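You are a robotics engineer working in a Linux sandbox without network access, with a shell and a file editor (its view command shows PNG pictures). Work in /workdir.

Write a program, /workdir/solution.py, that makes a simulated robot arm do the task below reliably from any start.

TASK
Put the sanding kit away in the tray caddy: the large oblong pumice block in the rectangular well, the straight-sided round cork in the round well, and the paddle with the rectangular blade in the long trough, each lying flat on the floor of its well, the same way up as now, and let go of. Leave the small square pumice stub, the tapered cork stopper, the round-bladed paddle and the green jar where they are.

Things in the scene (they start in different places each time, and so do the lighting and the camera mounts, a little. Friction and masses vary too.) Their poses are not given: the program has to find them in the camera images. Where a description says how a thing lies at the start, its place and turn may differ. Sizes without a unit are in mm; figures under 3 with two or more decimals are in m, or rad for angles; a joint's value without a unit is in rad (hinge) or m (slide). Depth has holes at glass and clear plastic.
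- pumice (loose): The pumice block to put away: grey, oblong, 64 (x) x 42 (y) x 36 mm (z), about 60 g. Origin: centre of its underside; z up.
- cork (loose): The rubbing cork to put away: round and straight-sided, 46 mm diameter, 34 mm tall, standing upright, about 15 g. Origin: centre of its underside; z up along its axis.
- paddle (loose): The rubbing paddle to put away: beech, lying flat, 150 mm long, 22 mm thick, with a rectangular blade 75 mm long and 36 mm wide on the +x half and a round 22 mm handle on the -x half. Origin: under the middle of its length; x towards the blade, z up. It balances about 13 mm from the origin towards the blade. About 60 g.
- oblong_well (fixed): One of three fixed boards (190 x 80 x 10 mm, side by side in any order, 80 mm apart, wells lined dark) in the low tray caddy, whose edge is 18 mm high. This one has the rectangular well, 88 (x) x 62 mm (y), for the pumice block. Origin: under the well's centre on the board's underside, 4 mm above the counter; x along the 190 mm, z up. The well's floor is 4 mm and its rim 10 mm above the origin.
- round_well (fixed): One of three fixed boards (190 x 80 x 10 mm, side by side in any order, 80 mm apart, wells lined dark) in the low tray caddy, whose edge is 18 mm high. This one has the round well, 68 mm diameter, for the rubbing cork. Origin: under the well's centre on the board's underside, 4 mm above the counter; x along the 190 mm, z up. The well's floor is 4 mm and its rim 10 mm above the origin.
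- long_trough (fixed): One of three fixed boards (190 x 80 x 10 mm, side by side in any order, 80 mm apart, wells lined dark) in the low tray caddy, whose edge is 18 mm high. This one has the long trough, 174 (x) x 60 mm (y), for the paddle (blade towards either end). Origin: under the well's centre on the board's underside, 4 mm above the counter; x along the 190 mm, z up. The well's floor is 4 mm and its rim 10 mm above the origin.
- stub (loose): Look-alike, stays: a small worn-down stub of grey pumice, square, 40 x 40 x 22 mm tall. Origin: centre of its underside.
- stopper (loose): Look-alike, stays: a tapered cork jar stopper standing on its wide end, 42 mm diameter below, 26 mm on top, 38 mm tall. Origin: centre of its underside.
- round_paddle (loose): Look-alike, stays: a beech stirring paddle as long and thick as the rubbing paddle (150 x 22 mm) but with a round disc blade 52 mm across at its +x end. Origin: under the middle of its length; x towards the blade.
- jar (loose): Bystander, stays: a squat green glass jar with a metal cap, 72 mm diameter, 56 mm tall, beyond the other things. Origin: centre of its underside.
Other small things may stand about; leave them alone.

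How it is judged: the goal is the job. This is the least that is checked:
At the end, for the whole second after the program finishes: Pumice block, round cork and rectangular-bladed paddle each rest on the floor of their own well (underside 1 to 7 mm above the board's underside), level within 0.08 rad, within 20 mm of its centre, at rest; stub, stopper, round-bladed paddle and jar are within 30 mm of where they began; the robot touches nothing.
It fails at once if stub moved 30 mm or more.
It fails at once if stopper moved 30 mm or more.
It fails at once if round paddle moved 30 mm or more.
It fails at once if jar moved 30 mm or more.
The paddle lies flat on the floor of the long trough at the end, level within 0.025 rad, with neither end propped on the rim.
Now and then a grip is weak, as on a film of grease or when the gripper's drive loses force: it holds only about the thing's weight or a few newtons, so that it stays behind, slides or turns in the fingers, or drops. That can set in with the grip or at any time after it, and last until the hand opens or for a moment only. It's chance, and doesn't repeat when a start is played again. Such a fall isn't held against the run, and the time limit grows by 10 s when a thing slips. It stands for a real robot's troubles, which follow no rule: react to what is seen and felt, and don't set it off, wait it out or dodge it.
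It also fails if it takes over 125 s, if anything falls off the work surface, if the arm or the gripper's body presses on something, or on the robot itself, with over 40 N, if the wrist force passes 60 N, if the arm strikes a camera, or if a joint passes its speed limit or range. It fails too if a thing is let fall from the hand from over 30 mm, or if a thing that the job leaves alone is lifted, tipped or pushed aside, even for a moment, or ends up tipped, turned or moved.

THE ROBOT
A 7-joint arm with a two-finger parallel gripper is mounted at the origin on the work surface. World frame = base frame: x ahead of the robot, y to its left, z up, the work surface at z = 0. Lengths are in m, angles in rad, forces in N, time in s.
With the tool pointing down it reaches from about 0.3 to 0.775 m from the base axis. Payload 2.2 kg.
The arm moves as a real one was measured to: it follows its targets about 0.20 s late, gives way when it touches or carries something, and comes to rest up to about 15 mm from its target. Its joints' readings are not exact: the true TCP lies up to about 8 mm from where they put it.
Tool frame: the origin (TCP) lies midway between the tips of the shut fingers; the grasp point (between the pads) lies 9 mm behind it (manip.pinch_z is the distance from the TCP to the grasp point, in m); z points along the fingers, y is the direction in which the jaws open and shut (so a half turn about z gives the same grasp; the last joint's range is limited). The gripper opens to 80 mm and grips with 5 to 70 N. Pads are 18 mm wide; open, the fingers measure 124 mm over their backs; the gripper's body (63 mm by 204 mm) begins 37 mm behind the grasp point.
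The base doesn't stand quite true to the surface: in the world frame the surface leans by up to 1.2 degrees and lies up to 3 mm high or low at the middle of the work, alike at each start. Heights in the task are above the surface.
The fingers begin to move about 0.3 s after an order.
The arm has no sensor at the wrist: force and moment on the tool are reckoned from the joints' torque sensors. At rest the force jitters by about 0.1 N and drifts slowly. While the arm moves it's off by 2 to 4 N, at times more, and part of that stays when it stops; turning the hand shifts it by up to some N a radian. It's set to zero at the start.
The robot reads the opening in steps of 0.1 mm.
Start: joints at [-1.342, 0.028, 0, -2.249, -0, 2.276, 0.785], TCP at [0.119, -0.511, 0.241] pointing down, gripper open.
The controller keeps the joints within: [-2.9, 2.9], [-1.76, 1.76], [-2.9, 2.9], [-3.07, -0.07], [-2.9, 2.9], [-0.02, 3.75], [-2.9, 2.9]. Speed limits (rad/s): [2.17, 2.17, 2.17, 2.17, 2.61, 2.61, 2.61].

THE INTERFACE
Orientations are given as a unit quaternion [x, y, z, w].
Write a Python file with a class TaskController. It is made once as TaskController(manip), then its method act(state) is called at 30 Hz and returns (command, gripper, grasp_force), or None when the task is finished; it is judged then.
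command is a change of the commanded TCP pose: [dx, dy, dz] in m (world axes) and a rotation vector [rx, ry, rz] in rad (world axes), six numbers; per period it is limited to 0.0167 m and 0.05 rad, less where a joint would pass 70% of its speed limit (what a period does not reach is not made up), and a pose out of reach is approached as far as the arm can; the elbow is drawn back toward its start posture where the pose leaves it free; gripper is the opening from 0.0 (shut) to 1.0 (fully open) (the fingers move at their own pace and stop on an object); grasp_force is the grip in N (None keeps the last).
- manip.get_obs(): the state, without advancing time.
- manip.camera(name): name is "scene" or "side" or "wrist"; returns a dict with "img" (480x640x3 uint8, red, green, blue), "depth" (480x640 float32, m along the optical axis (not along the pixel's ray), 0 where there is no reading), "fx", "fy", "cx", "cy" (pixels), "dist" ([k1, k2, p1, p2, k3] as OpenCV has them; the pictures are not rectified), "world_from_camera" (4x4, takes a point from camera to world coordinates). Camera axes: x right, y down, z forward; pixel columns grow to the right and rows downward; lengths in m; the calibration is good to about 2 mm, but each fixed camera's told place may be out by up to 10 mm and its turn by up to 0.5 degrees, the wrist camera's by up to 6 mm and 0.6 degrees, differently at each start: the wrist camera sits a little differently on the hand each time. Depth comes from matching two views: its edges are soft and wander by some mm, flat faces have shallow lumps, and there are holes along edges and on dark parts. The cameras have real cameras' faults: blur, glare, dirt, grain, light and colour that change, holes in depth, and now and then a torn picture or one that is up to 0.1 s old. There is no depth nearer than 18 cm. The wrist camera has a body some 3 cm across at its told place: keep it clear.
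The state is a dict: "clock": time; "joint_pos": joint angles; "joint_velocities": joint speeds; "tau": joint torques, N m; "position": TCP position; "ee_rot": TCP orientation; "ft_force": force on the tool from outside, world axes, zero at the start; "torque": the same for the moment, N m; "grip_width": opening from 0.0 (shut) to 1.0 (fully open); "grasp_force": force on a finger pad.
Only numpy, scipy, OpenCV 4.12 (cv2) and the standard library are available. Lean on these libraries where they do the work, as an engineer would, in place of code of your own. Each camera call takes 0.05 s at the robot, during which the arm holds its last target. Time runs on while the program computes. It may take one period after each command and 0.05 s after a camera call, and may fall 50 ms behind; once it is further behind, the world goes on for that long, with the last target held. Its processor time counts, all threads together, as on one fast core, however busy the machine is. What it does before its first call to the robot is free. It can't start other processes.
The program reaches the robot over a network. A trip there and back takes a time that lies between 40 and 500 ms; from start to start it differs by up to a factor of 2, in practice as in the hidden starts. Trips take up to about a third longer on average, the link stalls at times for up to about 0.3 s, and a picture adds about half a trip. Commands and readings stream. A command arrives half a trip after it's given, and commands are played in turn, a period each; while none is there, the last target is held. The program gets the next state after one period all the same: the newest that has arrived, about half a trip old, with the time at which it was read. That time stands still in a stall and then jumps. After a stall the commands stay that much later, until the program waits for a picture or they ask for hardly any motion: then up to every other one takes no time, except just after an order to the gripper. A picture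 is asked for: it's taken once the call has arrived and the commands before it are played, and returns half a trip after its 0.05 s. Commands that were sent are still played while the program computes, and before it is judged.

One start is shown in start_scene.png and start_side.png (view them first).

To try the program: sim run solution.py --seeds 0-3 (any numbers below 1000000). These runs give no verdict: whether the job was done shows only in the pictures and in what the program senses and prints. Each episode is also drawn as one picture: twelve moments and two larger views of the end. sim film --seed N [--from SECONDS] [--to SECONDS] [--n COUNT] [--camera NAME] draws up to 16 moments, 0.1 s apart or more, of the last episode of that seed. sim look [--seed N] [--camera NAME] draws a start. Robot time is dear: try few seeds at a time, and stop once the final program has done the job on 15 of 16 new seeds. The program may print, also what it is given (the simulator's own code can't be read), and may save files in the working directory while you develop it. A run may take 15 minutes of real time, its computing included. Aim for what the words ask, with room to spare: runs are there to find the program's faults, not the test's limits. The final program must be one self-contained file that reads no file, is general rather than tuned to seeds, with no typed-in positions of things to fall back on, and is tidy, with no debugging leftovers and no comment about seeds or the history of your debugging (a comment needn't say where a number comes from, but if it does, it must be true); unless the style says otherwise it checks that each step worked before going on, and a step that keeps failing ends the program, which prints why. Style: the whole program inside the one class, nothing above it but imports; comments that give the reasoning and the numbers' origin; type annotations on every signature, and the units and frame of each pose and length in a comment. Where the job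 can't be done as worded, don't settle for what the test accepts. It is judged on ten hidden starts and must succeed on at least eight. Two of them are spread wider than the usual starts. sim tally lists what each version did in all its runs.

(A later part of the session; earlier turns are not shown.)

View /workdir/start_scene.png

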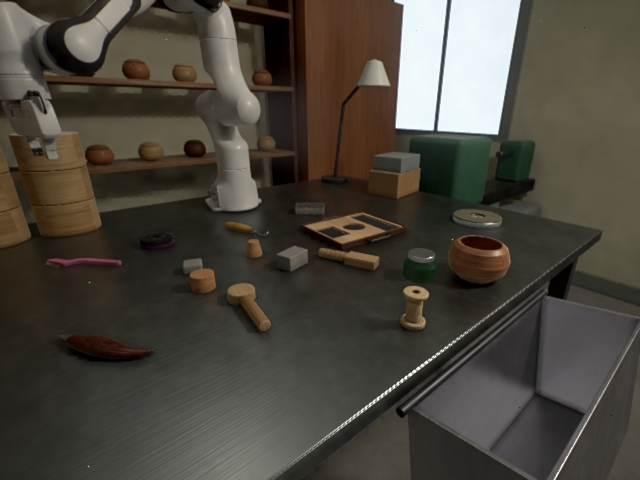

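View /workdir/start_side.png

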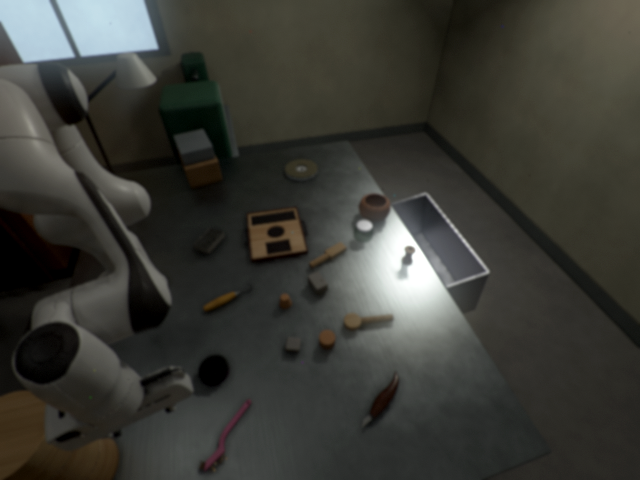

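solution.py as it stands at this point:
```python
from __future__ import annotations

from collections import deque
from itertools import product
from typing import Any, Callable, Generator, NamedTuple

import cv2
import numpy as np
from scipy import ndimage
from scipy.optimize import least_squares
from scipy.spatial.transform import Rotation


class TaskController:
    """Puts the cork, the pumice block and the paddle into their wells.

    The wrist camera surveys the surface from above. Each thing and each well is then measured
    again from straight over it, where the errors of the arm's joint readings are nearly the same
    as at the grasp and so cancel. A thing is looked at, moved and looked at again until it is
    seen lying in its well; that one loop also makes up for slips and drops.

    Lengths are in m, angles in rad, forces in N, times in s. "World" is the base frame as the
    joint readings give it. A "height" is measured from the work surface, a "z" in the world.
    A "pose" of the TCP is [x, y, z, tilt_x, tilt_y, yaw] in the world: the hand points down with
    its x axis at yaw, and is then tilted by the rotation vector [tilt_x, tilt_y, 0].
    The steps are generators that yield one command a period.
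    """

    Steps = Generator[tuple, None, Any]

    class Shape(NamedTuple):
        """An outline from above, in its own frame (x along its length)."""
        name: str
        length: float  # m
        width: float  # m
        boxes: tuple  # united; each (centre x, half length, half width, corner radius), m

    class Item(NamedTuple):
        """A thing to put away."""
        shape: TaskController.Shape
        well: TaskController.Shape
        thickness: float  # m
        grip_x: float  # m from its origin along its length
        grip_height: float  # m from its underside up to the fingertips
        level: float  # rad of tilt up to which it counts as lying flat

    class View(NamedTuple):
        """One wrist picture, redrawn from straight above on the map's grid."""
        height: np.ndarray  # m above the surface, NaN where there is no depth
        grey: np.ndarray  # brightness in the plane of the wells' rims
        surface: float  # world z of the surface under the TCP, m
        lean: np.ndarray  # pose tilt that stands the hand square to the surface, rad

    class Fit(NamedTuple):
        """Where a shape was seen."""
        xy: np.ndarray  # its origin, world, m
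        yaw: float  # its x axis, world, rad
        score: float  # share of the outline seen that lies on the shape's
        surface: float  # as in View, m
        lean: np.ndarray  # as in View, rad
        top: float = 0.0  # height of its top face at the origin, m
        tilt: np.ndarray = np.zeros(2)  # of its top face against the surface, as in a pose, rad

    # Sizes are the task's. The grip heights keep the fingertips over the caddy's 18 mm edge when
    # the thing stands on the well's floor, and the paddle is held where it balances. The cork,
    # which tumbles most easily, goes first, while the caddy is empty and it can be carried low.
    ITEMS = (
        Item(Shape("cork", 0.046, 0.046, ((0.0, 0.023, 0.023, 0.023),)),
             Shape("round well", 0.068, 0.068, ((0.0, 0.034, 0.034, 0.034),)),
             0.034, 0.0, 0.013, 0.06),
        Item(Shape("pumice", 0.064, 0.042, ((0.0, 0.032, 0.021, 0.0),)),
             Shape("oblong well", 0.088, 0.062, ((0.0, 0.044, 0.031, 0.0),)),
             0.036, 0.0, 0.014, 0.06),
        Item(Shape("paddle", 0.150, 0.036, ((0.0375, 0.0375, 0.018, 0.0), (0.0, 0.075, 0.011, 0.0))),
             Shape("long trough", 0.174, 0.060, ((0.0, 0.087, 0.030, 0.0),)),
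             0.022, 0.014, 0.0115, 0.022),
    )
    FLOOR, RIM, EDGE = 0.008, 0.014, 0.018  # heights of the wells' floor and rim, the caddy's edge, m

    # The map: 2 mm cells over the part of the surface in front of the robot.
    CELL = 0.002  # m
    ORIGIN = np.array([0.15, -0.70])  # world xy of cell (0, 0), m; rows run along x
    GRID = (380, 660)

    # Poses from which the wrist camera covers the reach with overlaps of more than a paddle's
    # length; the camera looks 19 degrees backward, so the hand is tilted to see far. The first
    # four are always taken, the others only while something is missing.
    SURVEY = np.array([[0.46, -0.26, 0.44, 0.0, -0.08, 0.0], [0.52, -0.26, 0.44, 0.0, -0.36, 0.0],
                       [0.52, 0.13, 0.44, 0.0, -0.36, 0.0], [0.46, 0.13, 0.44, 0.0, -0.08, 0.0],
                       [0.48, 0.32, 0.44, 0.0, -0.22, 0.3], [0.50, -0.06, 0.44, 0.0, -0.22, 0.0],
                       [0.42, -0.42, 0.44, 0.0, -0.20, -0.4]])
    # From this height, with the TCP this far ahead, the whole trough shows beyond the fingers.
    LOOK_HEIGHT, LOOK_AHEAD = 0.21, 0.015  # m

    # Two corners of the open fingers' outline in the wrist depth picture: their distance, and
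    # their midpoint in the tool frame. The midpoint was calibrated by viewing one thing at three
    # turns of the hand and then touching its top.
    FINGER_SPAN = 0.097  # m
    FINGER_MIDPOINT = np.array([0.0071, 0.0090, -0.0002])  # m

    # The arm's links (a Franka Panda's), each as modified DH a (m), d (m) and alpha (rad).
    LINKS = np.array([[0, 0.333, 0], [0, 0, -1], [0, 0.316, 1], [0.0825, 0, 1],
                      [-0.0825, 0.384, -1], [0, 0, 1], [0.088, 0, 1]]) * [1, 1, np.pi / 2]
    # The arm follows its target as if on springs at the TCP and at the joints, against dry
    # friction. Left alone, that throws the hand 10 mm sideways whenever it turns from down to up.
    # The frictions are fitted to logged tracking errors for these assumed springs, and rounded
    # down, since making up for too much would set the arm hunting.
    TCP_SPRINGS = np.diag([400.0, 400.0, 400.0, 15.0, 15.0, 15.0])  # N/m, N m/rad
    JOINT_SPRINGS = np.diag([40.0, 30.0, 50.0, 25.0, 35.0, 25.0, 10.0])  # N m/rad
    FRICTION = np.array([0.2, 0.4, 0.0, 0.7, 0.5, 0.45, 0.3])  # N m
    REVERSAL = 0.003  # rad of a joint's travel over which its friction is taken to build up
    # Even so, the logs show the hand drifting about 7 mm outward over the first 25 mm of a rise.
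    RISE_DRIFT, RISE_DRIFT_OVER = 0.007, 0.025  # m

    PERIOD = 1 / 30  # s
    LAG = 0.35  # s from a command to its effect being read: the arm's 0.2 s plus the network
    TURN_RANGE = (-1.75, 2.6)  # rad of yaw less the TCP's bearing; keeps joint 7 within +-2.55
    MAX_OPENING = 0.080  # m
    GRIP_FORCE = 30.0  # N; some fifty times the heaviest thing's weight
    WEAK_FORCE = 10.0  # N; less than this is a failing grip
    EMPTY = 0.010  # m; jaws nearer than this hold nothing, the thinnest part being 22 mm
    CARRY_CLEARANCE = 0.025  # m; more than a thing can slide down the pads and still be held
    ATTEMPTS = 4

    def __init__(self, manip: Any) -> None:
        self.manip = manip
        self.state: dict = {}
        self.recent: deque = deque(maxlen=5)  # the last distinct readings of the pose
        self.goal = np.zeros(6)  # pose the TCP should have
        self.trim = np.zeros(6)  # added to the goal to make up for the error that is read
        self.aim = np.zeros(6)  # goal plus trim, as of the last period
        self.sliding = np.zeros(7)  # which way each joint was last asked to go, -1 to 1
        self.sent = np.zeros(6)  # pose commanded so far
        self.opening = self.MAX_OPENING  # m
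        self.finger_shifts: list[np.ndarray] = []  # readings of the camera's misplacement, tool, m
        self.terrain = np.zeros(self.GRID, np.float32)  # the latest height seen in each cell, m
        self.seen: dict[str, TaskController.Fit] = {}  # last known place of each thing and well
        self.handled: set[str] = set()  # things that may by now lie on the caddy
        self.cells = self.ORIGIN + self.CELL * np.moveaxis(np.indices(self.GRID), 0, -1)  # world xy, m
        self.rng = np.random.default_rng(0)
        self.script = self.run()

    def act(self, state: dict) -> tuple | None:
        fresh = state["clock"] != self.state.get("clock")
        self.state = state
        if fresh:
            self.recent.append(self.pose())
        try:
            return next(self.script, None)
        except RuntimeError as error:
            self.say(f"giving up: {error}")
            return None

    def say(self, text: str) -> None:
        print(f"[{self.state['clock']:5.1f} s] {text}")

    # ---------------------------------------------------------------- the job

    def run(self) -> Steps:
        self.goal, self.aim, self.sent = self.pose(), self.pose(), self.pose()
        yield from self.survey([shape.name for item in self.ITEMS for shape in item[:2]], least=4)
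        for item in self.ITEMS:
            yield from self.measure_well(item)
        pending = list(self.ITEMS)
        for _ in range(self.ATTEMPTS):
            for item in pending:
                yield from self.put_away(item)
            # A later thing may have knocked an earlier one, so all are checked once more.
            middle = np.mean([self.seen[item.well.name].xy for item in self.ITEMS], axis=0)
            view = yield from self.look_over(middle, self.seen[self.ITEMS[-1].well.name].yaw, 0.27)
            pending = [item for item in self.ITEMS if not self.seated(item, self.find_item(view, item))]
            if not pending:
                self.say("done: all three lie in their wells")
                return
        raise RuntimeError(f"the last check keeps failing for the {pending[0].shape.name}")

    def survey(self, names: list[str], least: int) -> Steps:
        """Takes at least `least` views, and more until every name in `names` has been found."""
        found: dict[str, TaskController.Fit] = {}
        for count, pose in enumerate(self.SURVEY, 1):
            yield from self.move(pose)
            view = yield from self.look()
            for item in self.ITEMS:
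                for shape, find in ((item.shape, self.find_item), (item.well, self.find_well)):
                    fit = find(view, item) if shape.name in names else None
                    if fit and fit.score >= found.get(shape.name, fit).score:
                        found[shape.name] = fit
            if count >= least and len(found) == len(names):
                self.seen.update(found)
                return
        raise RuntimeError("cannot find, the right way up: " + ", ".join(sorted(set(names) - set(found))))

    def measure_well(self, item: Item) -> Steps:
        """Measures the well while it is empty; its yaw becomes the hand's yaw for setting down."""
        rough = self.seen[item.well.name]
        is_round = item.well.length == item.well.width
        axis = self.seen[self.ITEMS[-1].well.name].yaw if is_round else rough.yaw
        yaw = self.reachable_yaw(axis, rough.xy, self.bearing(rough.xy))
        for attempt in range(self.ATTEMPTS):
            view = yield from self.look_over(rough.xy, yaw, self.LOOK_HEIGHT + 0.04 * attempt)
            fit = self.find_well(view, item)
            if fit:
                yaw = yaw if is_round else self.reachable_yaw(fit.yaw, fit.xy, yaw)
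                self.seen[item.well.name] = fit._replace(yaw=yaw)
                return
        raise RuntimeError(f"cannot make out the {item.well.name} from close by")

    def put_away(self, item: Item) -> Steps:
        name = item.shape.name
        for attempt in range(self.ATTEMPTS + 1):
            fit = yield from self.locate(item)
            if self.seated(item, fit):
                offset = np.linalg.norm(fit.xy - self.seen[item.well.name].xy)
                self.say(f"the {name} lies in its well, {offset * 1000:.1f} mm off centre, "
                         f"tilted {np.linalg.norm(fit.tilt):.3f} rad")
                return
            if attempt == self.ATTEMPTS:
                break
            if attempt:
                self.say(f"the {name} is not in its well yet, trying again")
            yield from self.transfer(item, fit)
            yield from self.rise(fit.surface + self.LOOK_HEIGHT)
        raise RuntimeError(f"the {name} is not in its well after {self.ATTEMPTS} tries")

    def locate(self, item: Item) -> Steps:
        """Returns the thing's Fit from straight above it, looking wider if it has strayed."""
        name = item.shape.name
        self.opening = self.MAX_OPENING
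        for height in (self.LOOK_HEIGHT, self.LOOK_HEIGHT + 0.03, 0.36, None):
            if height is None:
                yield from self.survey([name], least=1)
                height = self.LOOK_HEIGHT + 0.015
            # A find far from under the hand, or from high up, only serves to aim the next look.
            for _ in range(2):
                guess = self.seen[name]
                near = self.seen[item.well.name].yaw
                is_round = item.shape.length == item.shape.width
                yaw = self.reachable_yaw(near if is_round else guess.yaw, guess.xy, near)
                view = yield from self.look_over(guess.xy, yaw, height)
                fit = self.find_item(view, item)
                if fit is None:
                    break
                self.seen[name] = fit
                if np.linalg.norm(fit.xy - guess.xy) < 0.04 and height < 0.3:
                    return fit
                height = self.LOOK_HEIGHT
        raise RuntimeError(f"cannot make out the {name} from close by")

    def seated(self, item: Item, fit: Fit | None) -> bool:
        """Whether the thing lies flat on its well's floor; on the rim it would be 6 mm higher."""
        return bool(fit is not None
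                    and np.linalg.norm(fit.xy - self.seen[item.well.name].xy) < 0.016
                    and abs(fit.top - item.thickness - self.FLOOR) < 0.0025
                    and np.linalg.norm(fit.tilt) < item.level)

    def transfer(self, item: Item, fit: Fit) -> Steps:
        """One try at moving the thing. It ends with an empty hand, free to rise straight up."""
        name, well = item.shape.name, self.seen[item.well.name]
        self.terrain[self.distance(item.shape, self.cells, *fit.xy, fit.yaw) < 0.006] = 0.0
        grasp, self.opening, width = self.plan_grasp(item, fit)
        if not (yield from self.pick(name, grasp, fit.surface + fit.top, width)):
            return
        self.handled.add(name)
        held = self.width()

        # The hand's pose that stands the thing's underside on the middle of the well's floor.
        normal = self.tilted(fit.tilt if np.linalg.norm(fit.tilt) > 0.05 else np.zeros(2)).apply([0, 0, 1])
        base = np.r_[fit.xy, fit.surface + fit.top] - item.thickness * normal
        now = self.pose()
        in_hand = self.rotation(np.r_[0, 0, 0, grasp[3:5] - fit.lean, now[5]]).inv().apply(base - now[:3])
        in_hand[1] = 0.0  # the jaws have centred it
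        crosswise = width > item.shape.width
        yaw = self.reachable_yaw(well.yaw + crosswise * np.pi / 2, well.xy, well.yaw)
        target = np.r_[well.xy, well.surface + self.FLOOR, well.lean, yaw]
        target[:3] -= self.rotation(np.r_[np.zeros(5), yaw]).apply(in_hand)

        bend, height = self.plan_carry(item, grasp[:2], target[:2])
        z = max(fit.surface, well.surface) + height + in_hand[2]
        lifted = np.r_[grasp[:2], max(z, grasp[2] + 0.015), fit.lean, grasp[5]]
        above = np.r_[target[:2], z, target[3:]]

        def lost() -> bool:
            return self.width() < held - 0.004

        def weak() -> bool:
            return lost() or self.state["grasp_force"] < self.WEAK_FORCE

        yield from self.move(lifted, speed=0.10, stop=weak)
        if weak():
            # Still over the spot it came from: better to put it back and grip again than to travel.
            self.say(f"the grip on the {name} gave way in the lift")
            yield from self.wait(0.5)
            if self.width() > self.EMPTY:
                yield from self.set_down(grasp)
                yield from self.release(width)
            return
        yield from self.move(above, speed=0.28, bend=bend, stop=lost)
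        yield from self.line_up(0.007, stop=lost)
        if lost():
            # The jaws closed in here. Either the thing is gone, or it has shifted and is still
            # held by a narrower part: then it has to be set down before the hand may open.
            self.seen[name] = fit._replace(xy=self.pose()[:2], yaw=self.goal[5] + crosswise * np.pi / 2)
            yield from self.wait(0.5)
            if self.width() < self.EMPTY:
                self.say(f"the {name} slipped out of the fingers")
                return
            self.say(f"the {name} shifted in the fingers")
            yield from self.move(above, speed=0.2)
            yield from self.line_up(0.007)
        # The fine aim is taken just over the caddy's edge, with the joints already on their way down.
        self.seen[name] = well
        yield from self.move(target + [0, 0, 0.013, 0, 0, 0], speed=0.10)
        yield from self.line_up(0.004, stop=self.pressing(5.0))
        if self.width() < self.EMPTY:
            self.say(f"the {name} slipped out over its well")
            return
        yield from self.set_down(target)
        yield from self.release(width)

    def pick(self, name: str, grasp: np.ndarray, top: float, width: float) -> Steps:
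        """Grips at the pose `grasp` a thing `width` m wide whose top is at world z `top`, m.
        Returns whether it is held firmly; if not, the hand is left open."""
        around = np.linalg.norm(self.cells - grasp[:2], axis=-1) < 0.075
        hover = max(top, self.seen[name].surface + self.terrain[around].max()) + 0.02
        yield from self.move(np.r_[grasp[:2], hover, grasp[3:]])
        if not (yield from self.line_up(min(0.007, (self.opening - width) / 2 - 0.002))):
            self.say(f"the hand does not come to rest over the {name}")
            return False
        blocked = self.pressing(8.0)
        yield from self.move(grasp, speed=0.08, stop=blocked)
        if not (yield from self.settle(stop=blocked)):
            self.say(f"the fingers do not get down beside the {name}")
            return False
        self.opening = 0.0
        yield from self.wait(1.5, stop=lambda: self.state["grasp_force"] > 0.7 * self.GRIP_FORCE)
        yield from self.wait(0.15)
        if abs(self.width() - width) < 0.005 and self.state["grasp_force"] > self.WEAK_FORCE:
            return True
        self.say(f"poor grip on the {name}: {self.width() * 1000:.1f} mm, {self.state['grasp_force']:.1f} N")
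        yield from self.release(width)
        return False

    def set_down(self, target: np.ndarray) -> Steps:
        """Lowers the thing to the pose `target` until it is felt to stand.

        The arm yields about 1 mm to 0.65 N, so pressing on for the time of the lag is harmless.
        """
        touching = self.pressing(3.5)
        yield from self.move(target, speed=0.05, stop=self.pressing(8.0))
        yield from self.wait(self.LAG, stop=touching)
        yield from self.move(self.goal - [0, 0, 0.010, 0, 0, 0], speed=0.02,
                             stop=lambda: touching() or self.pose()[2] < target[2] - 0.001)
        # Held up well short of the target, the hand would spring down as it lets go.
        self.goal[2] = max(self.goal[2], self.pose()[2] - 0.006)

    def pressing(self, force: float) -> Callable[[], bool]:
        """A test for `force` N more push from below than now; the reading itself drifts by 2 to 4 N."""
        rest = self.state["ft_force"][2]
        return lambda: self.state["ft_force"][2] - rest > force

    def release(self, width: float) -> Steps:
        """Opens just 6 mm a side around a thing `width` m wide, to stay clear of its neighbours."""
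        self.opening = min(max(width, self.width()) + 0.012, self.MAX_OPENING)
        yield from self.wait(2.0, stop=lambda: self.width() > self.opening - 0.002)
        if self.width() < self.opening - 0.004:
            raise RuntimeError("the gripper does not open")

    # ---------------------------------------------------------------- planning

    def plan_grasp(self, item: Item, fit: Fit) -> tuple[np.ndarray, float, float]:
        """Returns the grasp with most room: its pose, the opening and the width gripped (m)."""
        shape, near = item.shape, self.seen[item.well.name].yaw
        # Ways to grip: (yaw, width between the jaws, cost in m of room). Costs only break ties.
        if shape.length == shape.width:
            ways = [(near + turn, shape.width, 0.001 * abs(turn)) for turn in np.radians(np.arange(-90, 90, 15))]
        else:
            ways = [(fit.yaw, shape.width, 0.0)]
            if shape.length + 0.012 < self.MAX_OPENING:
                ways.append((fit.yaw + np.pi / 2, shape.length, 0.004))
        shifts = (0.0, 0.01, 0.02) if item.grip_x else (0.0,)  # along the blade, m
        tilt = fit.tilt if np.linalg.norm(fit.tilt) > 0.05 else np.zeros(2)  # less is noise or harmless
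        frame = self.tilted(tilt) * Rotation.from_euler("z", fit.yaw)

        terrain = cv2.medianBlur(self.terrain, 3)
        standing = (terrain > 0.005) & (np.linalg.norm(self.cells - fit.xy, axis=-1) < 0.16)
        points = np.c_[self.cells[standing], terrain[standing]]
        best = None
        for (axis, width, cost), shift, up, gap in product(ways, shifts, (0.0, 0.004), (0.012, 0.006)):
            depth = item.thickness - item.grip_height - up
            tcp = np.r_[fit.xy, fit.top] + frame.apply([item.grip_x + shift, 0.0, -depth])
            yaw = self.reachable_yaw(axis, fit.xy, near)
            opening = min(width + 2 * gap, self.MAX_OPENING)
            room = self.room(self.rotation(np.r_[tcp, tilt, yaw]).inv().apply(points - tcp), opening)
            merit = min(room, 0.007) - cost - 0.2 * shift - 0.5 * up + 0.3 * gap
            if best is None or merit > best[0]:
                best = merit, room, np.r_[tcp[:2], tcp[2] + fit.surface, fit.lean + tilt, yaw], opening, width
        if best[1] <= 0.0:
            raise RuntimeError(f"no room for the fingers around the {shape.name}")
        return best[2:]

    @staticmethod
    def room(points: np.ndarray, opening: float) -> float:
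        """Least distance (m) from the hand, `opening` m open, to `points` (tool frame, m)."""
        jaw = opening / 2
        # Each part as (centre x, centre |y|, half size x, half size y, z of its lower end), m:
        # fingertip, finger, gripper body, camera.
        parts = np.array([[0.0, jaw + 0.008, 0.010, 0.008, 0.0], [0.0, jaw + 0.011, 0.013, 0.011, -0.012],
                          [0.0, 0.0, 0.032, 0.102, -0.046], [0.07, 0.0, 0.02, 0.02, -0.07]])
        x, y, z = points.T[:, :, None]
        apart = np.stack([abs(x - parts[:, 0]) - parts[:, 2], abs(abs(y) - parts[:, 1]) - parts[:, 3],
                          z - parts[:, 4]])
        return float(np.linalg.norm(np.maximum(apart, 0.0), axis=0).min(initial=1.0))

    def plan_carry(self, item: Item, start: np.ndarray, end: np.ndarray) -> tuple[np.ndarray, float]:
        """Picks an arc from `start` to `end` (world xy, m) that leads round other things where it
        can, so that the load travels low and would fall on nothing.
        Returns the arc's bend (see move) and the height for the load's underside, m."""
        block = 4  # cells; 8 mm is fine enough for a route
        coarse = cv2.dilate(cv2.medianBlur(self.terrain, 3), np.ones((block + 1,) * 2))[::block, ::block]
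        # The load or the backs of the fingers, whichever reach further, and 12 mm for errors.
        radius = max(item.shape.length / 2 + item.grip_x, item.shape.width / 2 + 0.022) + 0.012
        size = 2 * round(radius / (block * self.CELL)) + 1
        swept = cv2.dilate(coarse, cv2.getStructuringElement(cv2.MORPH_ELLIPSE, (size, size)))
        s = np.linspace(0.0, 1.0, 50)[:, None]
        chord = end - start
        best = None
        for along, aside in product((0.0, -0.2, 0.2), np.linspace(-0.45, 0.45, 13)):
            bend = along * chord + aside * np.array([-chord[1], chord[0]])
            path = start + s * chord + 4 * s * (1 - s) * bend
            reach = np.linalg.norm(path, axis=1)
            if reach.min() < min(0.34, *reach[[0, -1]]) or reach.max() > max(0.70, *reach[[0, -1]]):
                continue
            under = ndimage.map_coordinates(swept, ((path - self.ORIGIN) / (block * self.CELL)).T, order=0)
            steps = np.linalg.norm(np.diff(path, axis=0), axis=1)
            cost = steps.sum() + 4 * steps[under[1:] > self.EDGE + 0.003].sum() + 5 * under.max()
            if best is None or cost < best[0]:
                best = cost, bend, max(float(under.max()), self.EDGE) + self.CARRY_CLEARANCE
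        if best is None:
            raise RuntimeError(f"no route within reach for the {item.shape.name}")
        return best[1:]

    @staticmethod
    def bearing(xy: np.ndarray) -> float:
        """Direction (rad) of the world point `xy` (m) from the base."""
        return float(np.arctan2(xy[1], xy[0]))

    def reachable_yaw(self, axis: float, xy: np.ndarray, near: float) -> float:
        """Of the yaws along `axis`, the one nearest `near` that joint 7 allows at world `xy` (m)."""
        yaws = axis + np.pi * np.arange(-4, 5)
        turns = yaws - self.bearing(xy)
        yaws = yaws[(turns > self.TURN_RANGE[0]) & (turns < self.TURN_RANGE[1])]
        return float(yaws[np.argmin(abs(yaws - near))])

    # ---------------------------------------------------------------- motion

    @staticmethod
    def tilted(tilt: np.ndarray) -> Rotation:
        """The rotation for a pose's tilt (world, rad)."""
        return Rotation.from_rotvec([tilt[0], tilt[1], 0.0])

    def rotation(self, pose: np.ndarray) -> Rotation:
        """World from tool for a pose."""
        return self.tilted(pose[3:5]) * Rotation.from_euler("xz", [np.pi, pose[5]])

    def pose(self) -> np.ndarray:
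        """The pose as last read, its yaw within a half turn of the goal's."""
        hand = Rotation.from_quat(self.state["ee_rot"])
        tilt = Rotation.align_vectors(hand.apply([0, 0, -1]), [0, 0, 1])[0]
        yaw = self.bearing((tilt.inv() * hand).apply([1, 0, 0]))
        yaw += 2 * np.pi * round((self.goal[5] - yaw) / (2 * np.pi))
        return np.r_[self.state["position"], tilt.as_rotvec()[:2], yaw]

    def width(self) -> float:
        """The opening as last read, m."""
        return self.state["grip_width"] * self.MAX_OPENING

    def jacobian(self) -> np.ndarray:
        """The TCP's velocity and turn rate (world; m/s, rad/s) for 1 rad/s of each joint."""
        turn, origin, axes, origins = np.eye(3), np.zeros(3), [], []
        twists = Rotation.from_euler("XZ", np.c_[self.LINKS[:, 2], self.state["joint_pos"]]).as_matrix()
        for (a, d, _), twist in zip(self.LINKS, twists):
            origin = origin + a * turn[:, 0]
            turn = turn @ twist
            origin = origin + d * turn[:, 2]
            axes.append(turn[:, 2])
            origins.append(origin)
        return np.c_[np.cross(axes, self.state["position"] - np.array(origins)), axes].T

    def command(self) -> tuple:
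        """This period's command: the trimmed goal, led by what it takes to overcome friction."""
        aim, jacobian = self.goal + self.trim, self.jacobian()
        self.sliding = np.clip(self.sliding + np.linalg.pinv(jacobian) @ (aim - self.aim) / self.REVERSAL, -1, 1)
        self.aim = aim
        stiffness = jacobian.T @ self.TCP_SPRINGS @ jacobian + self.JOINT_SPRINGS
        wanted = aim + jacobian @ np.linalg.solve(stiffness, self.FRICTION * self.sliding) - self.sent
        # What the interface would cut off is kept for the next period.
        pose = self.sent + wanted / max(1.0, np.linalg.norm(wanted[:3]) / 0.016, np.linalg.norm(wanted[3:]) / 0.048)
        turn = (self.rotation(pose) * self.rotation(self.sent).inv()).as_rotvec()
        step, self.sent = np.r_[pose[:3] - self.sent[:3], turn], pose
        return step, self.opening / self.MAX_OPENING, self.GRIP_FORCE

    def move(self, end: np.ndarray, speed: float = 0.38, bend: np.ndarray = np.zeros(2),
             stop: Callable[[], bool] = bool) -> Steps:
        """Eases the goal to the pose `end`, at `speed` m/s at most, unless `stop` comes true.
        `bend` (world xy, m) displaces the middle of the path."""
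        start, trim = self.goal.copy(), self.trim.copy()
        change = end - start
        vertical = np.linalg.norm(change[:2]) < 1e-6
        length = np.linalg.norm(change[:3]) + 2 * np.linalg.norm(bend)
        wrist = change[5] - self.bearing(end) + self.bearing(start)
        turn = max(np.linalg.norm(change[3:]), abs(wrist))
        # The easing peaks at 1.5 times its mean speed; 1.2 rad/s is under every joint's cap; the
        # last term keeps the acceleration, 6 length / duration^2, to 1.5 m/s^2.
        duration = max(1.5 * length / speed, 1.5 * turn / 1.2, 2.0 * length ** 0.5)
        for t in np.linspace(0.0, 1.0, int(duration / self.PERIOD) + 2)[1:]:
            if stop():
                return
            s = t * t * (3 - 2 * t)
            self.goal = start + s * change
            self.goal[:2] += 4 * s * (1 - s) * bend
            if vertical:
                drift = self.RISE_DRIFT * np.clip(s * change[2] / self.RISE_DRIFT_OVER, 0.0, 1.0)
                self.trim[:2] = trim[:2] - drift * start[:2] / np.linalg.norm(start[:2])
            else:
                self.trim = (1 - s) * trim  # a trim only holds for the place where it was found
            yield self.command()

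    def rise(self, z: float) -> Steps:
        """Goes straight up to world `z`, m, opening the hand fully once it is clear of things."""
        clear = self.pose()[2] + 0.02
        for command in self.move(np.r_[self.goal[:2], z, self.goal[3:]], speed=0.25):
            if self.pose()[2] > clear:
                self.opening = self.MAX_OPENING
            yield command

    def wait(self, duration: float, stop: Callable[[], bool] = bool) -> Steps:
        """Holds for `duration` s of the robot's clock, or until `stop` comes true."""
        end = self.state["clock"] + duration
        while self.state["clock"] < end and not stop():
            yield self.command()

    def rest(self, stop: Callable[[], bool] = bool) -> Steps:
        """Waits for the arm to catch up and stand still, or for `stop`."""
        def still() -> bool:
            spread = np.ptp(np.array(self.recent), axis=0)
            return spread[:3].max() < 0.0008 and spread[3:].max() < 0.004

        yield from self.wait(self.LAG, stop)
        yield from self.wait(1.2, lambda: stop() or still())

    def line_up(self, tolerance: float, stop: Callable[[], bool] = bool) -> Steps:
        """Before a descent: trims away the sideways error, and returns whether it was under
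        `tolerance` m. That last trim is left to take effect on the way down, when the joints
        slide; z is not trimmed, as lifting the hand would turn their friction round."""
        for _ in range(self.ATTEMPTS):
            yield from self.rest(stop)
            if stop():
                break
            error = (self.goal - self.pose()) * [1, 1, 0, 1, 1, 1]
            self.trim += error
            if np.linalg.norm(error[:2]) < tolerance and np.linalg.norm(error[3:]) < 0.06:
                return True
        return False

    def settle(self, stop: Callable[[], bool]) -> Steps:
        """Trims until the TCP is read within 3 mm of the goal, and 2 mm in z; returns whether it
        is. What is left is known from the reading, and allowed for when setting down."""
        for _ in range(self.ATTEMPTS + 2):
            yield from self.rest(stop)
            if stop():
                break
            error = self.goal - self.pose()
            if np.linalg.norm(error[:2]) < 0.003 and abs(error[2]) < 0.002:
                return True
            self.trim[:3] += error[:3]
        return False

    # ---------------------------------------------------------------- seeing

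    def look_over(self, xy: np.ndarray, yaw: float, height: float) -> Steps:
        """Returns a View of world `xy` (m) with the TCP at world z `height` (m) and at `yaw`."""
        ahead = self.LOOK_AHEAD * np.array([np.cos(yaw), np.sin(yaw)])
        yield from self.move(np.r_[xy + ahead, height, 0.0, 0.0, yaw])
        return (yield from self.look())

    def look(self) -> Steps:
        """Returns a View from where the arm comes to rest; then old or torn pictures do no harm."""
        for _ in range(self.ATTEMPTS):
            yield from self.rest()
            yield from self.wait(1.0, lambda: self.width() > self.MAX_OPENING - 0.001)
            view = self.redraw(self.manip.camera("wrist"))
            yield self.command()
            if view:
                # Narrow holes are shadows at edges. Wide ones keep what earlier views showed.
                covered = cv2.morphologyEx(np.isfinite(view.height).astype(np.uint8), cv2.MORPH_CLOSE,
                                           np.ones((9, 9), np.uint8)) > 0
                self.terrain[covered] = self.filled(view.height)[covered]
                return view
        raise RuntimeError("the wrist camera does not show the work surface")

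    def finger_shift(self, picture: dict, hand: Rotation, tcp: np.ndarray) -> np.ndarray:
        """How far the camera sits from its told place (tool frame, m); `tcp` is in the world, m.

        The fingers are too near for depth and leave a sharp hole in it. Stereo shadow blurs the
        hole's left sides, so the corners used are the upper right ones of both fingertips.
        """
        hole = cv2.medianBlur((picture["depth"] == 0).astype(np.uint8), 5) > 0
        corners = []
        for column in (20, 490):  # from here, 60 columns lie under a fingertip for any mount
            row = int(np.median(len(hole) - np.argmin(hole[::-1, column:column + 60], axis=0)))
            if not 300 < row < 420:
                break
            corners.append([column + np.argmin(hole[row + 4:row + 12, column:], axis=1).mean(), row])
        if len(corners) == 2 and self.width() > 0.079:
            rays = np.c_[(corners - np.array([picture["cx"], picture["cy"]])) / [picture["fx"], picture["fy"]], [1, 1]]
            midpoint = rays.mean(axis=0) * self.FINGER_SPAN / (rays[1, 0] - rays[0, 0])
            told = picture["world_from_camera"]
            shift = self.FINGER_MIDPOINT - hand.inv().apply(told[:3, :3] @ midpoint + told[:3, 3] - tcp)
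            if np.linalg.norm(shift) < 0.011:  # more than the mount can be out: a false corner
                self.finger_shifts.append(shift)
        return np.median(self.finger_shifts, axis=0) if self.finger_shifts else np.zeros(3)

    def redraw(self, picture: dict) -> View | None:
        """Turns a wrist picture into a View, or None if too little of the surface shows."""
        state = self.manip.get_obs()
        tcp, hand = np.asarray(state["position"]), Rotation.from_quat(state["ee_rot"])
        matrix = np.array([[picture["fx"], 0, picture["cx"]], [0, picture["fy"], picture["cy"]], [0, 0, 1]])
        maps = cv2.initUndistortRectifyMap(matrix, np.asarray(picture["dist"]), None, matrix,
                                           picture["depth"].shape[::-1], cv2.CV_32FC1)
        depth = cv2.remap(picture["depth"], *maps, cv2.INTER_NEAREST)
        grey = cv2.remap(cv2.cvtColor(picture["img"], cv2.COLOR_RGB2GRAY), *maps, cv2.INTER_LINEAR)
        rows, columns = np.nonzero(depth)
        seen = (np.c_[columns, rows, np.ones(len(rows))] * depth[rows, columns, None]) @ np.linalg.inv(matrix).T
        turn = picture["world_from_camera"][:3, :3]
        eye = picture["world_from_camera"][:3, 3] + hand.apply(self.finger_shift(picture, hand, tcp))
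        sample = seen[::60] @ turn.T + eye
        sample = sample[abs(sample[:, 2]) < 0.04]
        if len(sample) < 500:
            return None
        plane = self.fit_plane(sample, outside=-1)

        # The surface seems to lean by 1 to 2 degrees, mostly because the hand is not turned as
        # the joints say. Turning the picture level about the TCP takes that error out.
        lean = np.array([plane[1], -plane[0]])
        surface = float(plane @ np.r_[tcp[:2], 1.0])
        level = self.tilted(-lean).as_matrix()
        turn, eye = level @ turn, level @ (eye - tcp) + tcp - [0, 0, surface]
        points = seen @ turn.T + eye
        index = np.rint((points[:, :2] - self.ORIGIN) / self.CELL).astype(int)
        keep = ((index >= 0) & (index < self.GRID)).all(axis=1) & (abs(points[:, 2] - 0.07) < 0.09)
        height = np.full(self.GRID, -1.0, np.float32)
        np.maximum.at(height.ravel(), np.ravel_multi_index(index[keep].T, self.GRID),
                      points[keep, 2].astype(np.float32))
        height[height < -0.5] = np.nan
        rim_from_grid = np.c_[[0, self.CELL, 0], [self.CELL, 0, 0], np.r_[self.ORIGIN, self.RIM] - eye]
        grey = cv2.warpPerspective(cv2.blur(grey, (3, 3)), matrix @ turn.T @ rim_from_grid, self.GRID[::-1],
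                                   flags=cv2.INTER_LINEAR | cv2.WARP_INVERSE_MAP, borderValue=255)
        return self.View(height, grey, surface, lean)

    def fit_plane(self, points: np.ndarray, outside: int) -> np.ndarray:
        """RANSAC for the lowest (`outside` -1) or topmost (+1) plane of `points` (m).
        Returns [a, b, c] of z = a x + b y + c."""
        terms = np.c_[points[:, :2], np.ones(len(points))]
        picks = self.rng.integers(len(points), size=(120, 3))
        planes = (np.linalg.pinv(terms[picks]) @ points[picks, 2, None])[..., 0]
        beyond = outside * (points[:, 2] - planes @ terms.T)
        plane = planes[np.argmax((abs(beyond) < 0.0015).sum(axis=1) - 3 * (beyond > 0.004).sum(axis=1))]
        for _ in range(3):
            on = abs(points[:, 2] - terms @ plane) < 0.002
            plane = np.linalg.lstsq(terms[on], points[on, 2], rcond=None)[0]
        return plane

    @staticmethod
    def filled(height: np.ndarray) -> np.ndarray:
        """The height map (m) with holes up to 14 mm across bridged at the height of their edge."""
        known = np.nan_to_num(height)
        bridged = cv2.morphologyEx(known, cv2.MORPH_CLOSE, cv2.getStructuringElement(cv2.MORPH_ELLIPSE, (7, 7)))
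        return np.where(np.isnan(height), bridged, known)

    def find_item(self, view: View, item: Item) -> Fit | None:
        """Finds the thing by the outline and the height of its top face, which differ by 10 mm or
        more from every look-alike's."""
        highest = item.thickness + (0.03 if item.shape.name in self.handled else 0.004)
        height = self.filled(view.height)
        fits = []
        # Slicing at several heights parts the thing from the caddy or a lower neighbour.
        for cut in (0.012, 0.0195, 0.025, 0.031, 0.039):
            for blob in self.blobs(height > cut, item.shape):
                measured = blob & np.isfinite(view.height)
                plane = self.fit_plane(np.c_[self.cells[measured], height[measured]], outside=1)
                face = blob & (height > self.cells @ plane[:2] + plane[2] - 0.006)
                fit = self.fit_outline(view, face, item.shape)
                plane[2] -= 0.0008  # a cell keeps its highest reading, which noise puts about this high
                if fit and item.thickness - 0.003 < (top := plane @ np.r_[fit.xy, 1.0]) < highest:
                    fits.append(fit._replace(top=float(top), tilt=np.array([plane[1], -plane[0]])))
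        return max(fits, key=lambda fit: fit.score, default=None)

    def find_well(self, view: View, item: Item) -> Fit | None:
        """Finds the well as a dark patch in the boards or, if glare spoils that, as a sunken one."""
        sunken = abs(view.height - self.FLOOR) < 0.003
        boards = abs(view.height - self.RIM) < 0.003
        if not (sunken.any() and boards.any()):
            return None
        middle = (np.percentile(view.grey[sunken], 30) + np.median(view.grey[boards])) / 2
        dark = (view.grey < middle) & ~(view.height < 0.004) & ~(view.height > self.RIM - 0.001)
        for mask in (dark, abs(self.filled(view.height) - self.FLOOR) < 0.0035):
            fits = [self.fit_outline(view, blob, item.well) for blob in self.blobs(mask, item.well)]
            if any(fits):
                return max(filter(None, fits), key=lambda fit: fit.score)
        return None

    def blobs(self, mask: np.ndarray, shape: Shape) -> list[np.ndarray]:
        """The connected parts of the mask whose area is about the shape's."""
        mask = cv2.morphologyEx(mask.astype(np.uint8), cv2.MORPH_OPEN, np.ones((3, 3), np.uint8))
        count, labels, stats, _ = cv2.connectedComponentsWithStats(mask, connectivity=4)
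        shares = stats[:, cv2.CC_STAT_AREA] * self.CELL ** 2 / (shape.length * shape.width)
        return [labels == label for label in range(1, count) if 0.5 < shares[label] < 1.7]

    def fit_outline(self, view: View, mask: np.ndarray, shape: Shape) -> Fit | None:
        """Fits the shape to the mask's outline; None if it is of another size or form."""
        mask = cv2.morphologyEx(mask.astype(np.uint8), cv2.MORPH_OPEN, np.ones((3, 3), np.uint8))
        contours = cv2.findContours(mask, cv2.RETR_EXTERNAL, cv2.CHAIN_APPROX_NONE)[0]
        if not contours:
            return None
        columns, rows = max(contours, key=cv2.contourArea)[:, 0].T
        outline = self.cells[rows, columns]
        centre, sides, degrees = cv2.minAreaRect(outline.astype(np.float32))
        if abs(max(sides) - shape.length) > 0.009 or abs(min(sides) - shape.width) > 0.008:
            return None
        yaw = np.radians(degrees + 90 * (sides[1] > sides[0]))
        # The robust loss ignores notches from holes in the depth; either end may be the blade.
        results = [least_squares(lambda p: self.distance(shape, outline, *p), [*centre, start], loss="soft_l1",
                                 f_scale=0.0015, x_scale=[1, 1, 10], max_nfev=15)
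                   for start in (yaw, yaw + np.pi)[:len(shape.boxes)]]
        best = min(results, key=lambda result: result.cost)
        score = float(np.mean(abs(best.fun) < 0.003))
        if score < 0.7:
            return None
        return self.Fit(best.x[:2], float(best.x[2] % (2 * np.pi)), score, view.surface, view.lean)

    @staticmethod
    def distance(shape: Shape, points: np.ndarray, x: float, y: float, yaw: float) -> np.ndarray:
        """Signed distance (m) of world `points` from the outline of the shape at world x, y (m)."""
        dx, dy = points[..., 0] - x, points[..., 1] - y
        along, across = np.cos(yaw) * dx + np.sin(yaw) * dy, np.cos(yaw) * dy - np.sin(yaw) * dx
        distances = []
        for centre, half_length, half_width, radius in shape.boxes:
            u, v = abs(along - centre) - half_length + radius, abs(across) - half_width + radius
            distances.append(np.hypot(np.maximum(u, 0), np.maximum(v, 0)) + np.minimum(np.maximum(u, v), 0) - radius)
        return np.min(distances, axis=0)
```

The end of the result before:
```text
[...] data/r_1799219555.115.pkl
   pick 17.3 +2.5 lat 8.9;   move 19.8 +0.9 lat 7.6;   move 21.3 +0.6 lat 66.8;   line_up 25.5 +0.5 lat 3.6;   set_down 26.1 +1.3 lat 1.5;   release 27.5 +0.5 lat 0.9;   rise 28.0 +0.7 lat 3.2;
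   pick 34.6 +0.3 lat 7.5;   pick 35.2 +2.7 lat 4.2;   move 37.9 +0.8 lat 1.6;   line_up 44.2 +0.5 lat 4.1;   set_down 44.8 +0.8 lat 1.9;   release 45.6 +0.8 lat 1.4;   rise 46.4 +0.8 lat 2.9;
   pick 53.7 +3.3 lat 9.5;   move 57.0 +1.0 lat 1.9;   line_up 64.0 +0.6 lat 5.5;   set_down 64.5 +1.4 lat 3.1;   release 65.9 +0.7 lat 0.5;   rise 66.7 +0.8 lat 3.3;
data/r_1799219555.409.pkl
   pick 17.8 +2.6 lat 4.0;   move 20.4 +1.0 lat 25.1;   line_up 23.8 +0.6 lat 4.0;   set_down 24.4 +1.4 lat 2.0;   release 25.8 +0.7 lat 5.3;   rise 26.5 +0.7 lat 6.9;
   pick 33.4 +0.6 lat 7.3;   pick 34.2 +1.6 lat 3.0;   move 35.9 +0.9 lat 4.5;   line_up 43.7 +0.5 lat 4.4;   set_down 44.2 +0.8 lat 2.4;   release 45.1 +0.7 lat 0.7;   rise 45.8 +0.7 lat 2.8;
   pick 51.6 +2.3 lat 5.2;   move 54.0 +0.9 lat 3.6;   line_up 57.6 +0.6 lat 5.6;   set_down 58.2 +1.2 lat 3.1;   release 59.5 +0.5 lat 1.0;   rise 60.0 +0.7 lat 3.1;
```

```bash
cd /workdir; python - <<'E'
s=open('solution.py').read()
def rep(a,b,n=1):
    global s
    assert s.count(a)==n,(a,s.count(a))
    s=s.replace(a,b)
rep("        level: float  # rad of tilt up to which it counts as lying flat\n","")
rep("0.013, 0.06)","0.013)");rep("0.014, 0.06)","0.014)");rep("0.0115, 0.022)","0.0115)")
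i=s.index("    def seated(");j=s.index("    def transfer(")
s=s[:i]+'''    def seated(self, item: Item, fit: Fit | None) -> bool:
        """Whether the thing lies flat on its well's floor. An end or a side that rests on the rim
        is 6 mm higher than the other, so half of that is the limit."""
        if fit is None:
            return False
        roll, pitch, _ = Rotation.from_euler("z", -fit.yaw).apply(np.r_[fit.tilt, 0.0])
        return bool(np.linalg.norm(fit.xy - self.seen[item.well.name].xy) < 0.016
                    and abs(fit.top - item.thickness - self.FLOOR) < 0.0025
                    and max(abs(pitch) * item.shape.length, abs(roll) * item.shape.width) < 0.003)

'''+s[j:]
rep('''mm off centre, "
                         f"tilted {np.linalg.norm(fit.tilt):.3f} rad")''','''mm off centre")''')
rep("WEAK_FORCE = 10.0","WEAK_FORCE = 7.0")
rep("self.move(target, speed=0.05,","self.move(target, speed=0.035,")
open('solution.py','w').write(s)
E
cat > inj.py <<'E'

Dev=TaskController
class TaskController(Dev):
    done=(); left=0; cur=None
    def transfer(s,item,fit):
        s.cur=item; return super().transfer(item,fit)
    def command(s):
        c=super().command()
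        if s.cur and s.opening==0 and s.cur.shape.name not in s.done and s.goal[2]>0.045:
            d=np.linalg.norm(s.goal[:2]-s.seen[s.cur.well.name].xy)
            if d<{'cork':0.10,'pumice':0.13,'paddle':0.05}[s.cur.shape.name]:
                s.done+=(s.cur.shape.name,); s.left=7; s.say('INJECT')
        if s.left: s.left-=1; return c[0],1.0,c[2]
        return c
E
cat solution.py tail.py inj.py > dev_inj.py; sim run dev_inj.py --seeds 9-10
```

```text
seed 9: ran (52.93 s, 1.06 s of it while the program computed)
  peaks (forces smoothed over 0.04 s; joint_speed as a share of its limit): {'wrist_N': 1.64, 'joint_speed': 0.37}
  printed:
    [ 16.7 s] grasp [ 0.562 -0.131  0.014 -0.009 -0.031  0.126] (0.07, 0.046) fit [ 0.562 -0.131] 1.00 top 0.0343 [-0.004  0.   ]
    [ 20.5 s] carry [-0.028  0.059] 0.048 w 0.0447 F 22.5
    [ 20.5 s] the grip on the cork gave way in the lift
    [ 21.0 s] target [ 0.5617 -0.1314  0.0142 -0.0091 -0.0307  0.1261] F [-1.9  2.6 -0.9]
    [ 21.5 s] release pose [ 0.5642 -0.1305  0.0127  0.0044 -0.0335  0.1238] F [-2.   2.8 -1. ] gf 1.0
    [ 24.6 s] the cork is not in its well yet, trying again
    [ 24.6 s] grasp [ 0.562 -0.132  0.014 -0.009 -0.031  0.126] (0.07, 0.046) fit [ 0.562 -0.132] 1.00 top 0.0344 [-0.005 -0.001]
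    [ 28.3 s] carry [-0.028  0.059] 0.048 w 0.0446 F 30.0
    [ 30.2 s] INJECT
    [ 31.7 s] the cork slipped out of the fingers
    [ 51.5 s] giving up: cannot find, the right way up: cork
    /workdir/data/r_1799219657.587.pkl
seed 10: ran (96.32 s, 1.03 s of it while the program computed)
  peaks (forces smoothed over 0.04 s; joint_speed as a share of its limit): {'wrist_N': 7.61, 'joint_speed': 0.7}
  printed:
    [ 17.5 s] grasp [ 0.53  -0.404  0.015 -0.01  -0.018 -0.119] (0.07, 0.046) fit [ 0.53  -0.404] 1.00 top 0.0343 [0.003 0.004]
    [ 21.4 s] carry [-0.202 -0.123] 0.045 w 0.0446 F 30.0
    [ 26.6 s] INJECT
    [ 28.2 s] the cork slipped out of the fingers
    [ 32.3 s] the cork is not in its well yet, trying again
    [ 32.3 s] grasp [ 0.455  0.09   0.026  0.164 -0.058  0.666] (0.057999999999999996, 0.046) fit [0.454 0.086] 1.00 top 0.0453 [ 0.158 -0.03 ]
    [ 35.7 s] the hand does not come to rest over the cork
    [ 38.7 s] the cork is not in its well yet, trying again
    [ 38.7 s] grasp [ 0.454  0.09   0.026  0.17  -0.049  0.928] (0.07, 0.046) fit [0.454 0.087] 1.00 top 0.0455 [ 0.164 -0.022]
    [ 43.0 s] carry [ 0. -0.] 0.045 w 0.0446 F 30.0
    [ 46.6 s] target [ 0.5007  0.1513  0.0219  0.0082 -0.0282 -0.1191] F [ 0.2 -3.3  0.1]
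    [ 48.1 s] release pose [ 0.5007  0.151   0.0227  0.0097 -0.0297 -0.1082] F [-1.8 -2.2  3.8] gf 30.0
    [ 51.1 s] the cork lies in its well, 3.1 mm off centre
    [ 53.4 s] grasp [ 0.526 -0.158  0.016 -0.006 -0.029 -0.955] (0.066, 0.042) fit [ 0.526 -0.158] 1.00 top 0.0362 [-0.003  0.002]
    [ 57.0 s] carry [-0.178  0.071] 0.069 w 0.0416 F 29.9
    [ 60.9 s] INJECT
    [ 62.4 s] the pumice slipped out of the fingers
    [ 67.4 s] the pumice is not in its well yet, trying again
    [ 67.4 s] grasp [ 0.387  0.193  0.028 -0.044 -0.476 -0.199] (0.066, 0.042) fit [0.378 0.194] 0.93 top 0.0471 [-0.055 -0.448]
    [ 74.2 s] the fingers do not get down beside the pumice
    [ 77.2 s] the pumice is not in its well yet, trying again
    [ 77.2 s] grasp [ 0.383  0.192  0.025 -0.062 -0.422 -0.241] (0.066, 0.042) fit [0.374 0.194] 0.98 top 0.0464 [-0.074 -0.395]
    [ 80.8 s] the hand does not come to rest over the pumice
    [ 94.8 s] giving up: cannot make out the pumice from close by
    /workdir/data/r_1799219716.277.pkl
seed 9 drawn, picture: /workdir/pics/film_15_9.png
seed 10 drawn, picture: /workdir/pics/film_15_10.png
2 run
```

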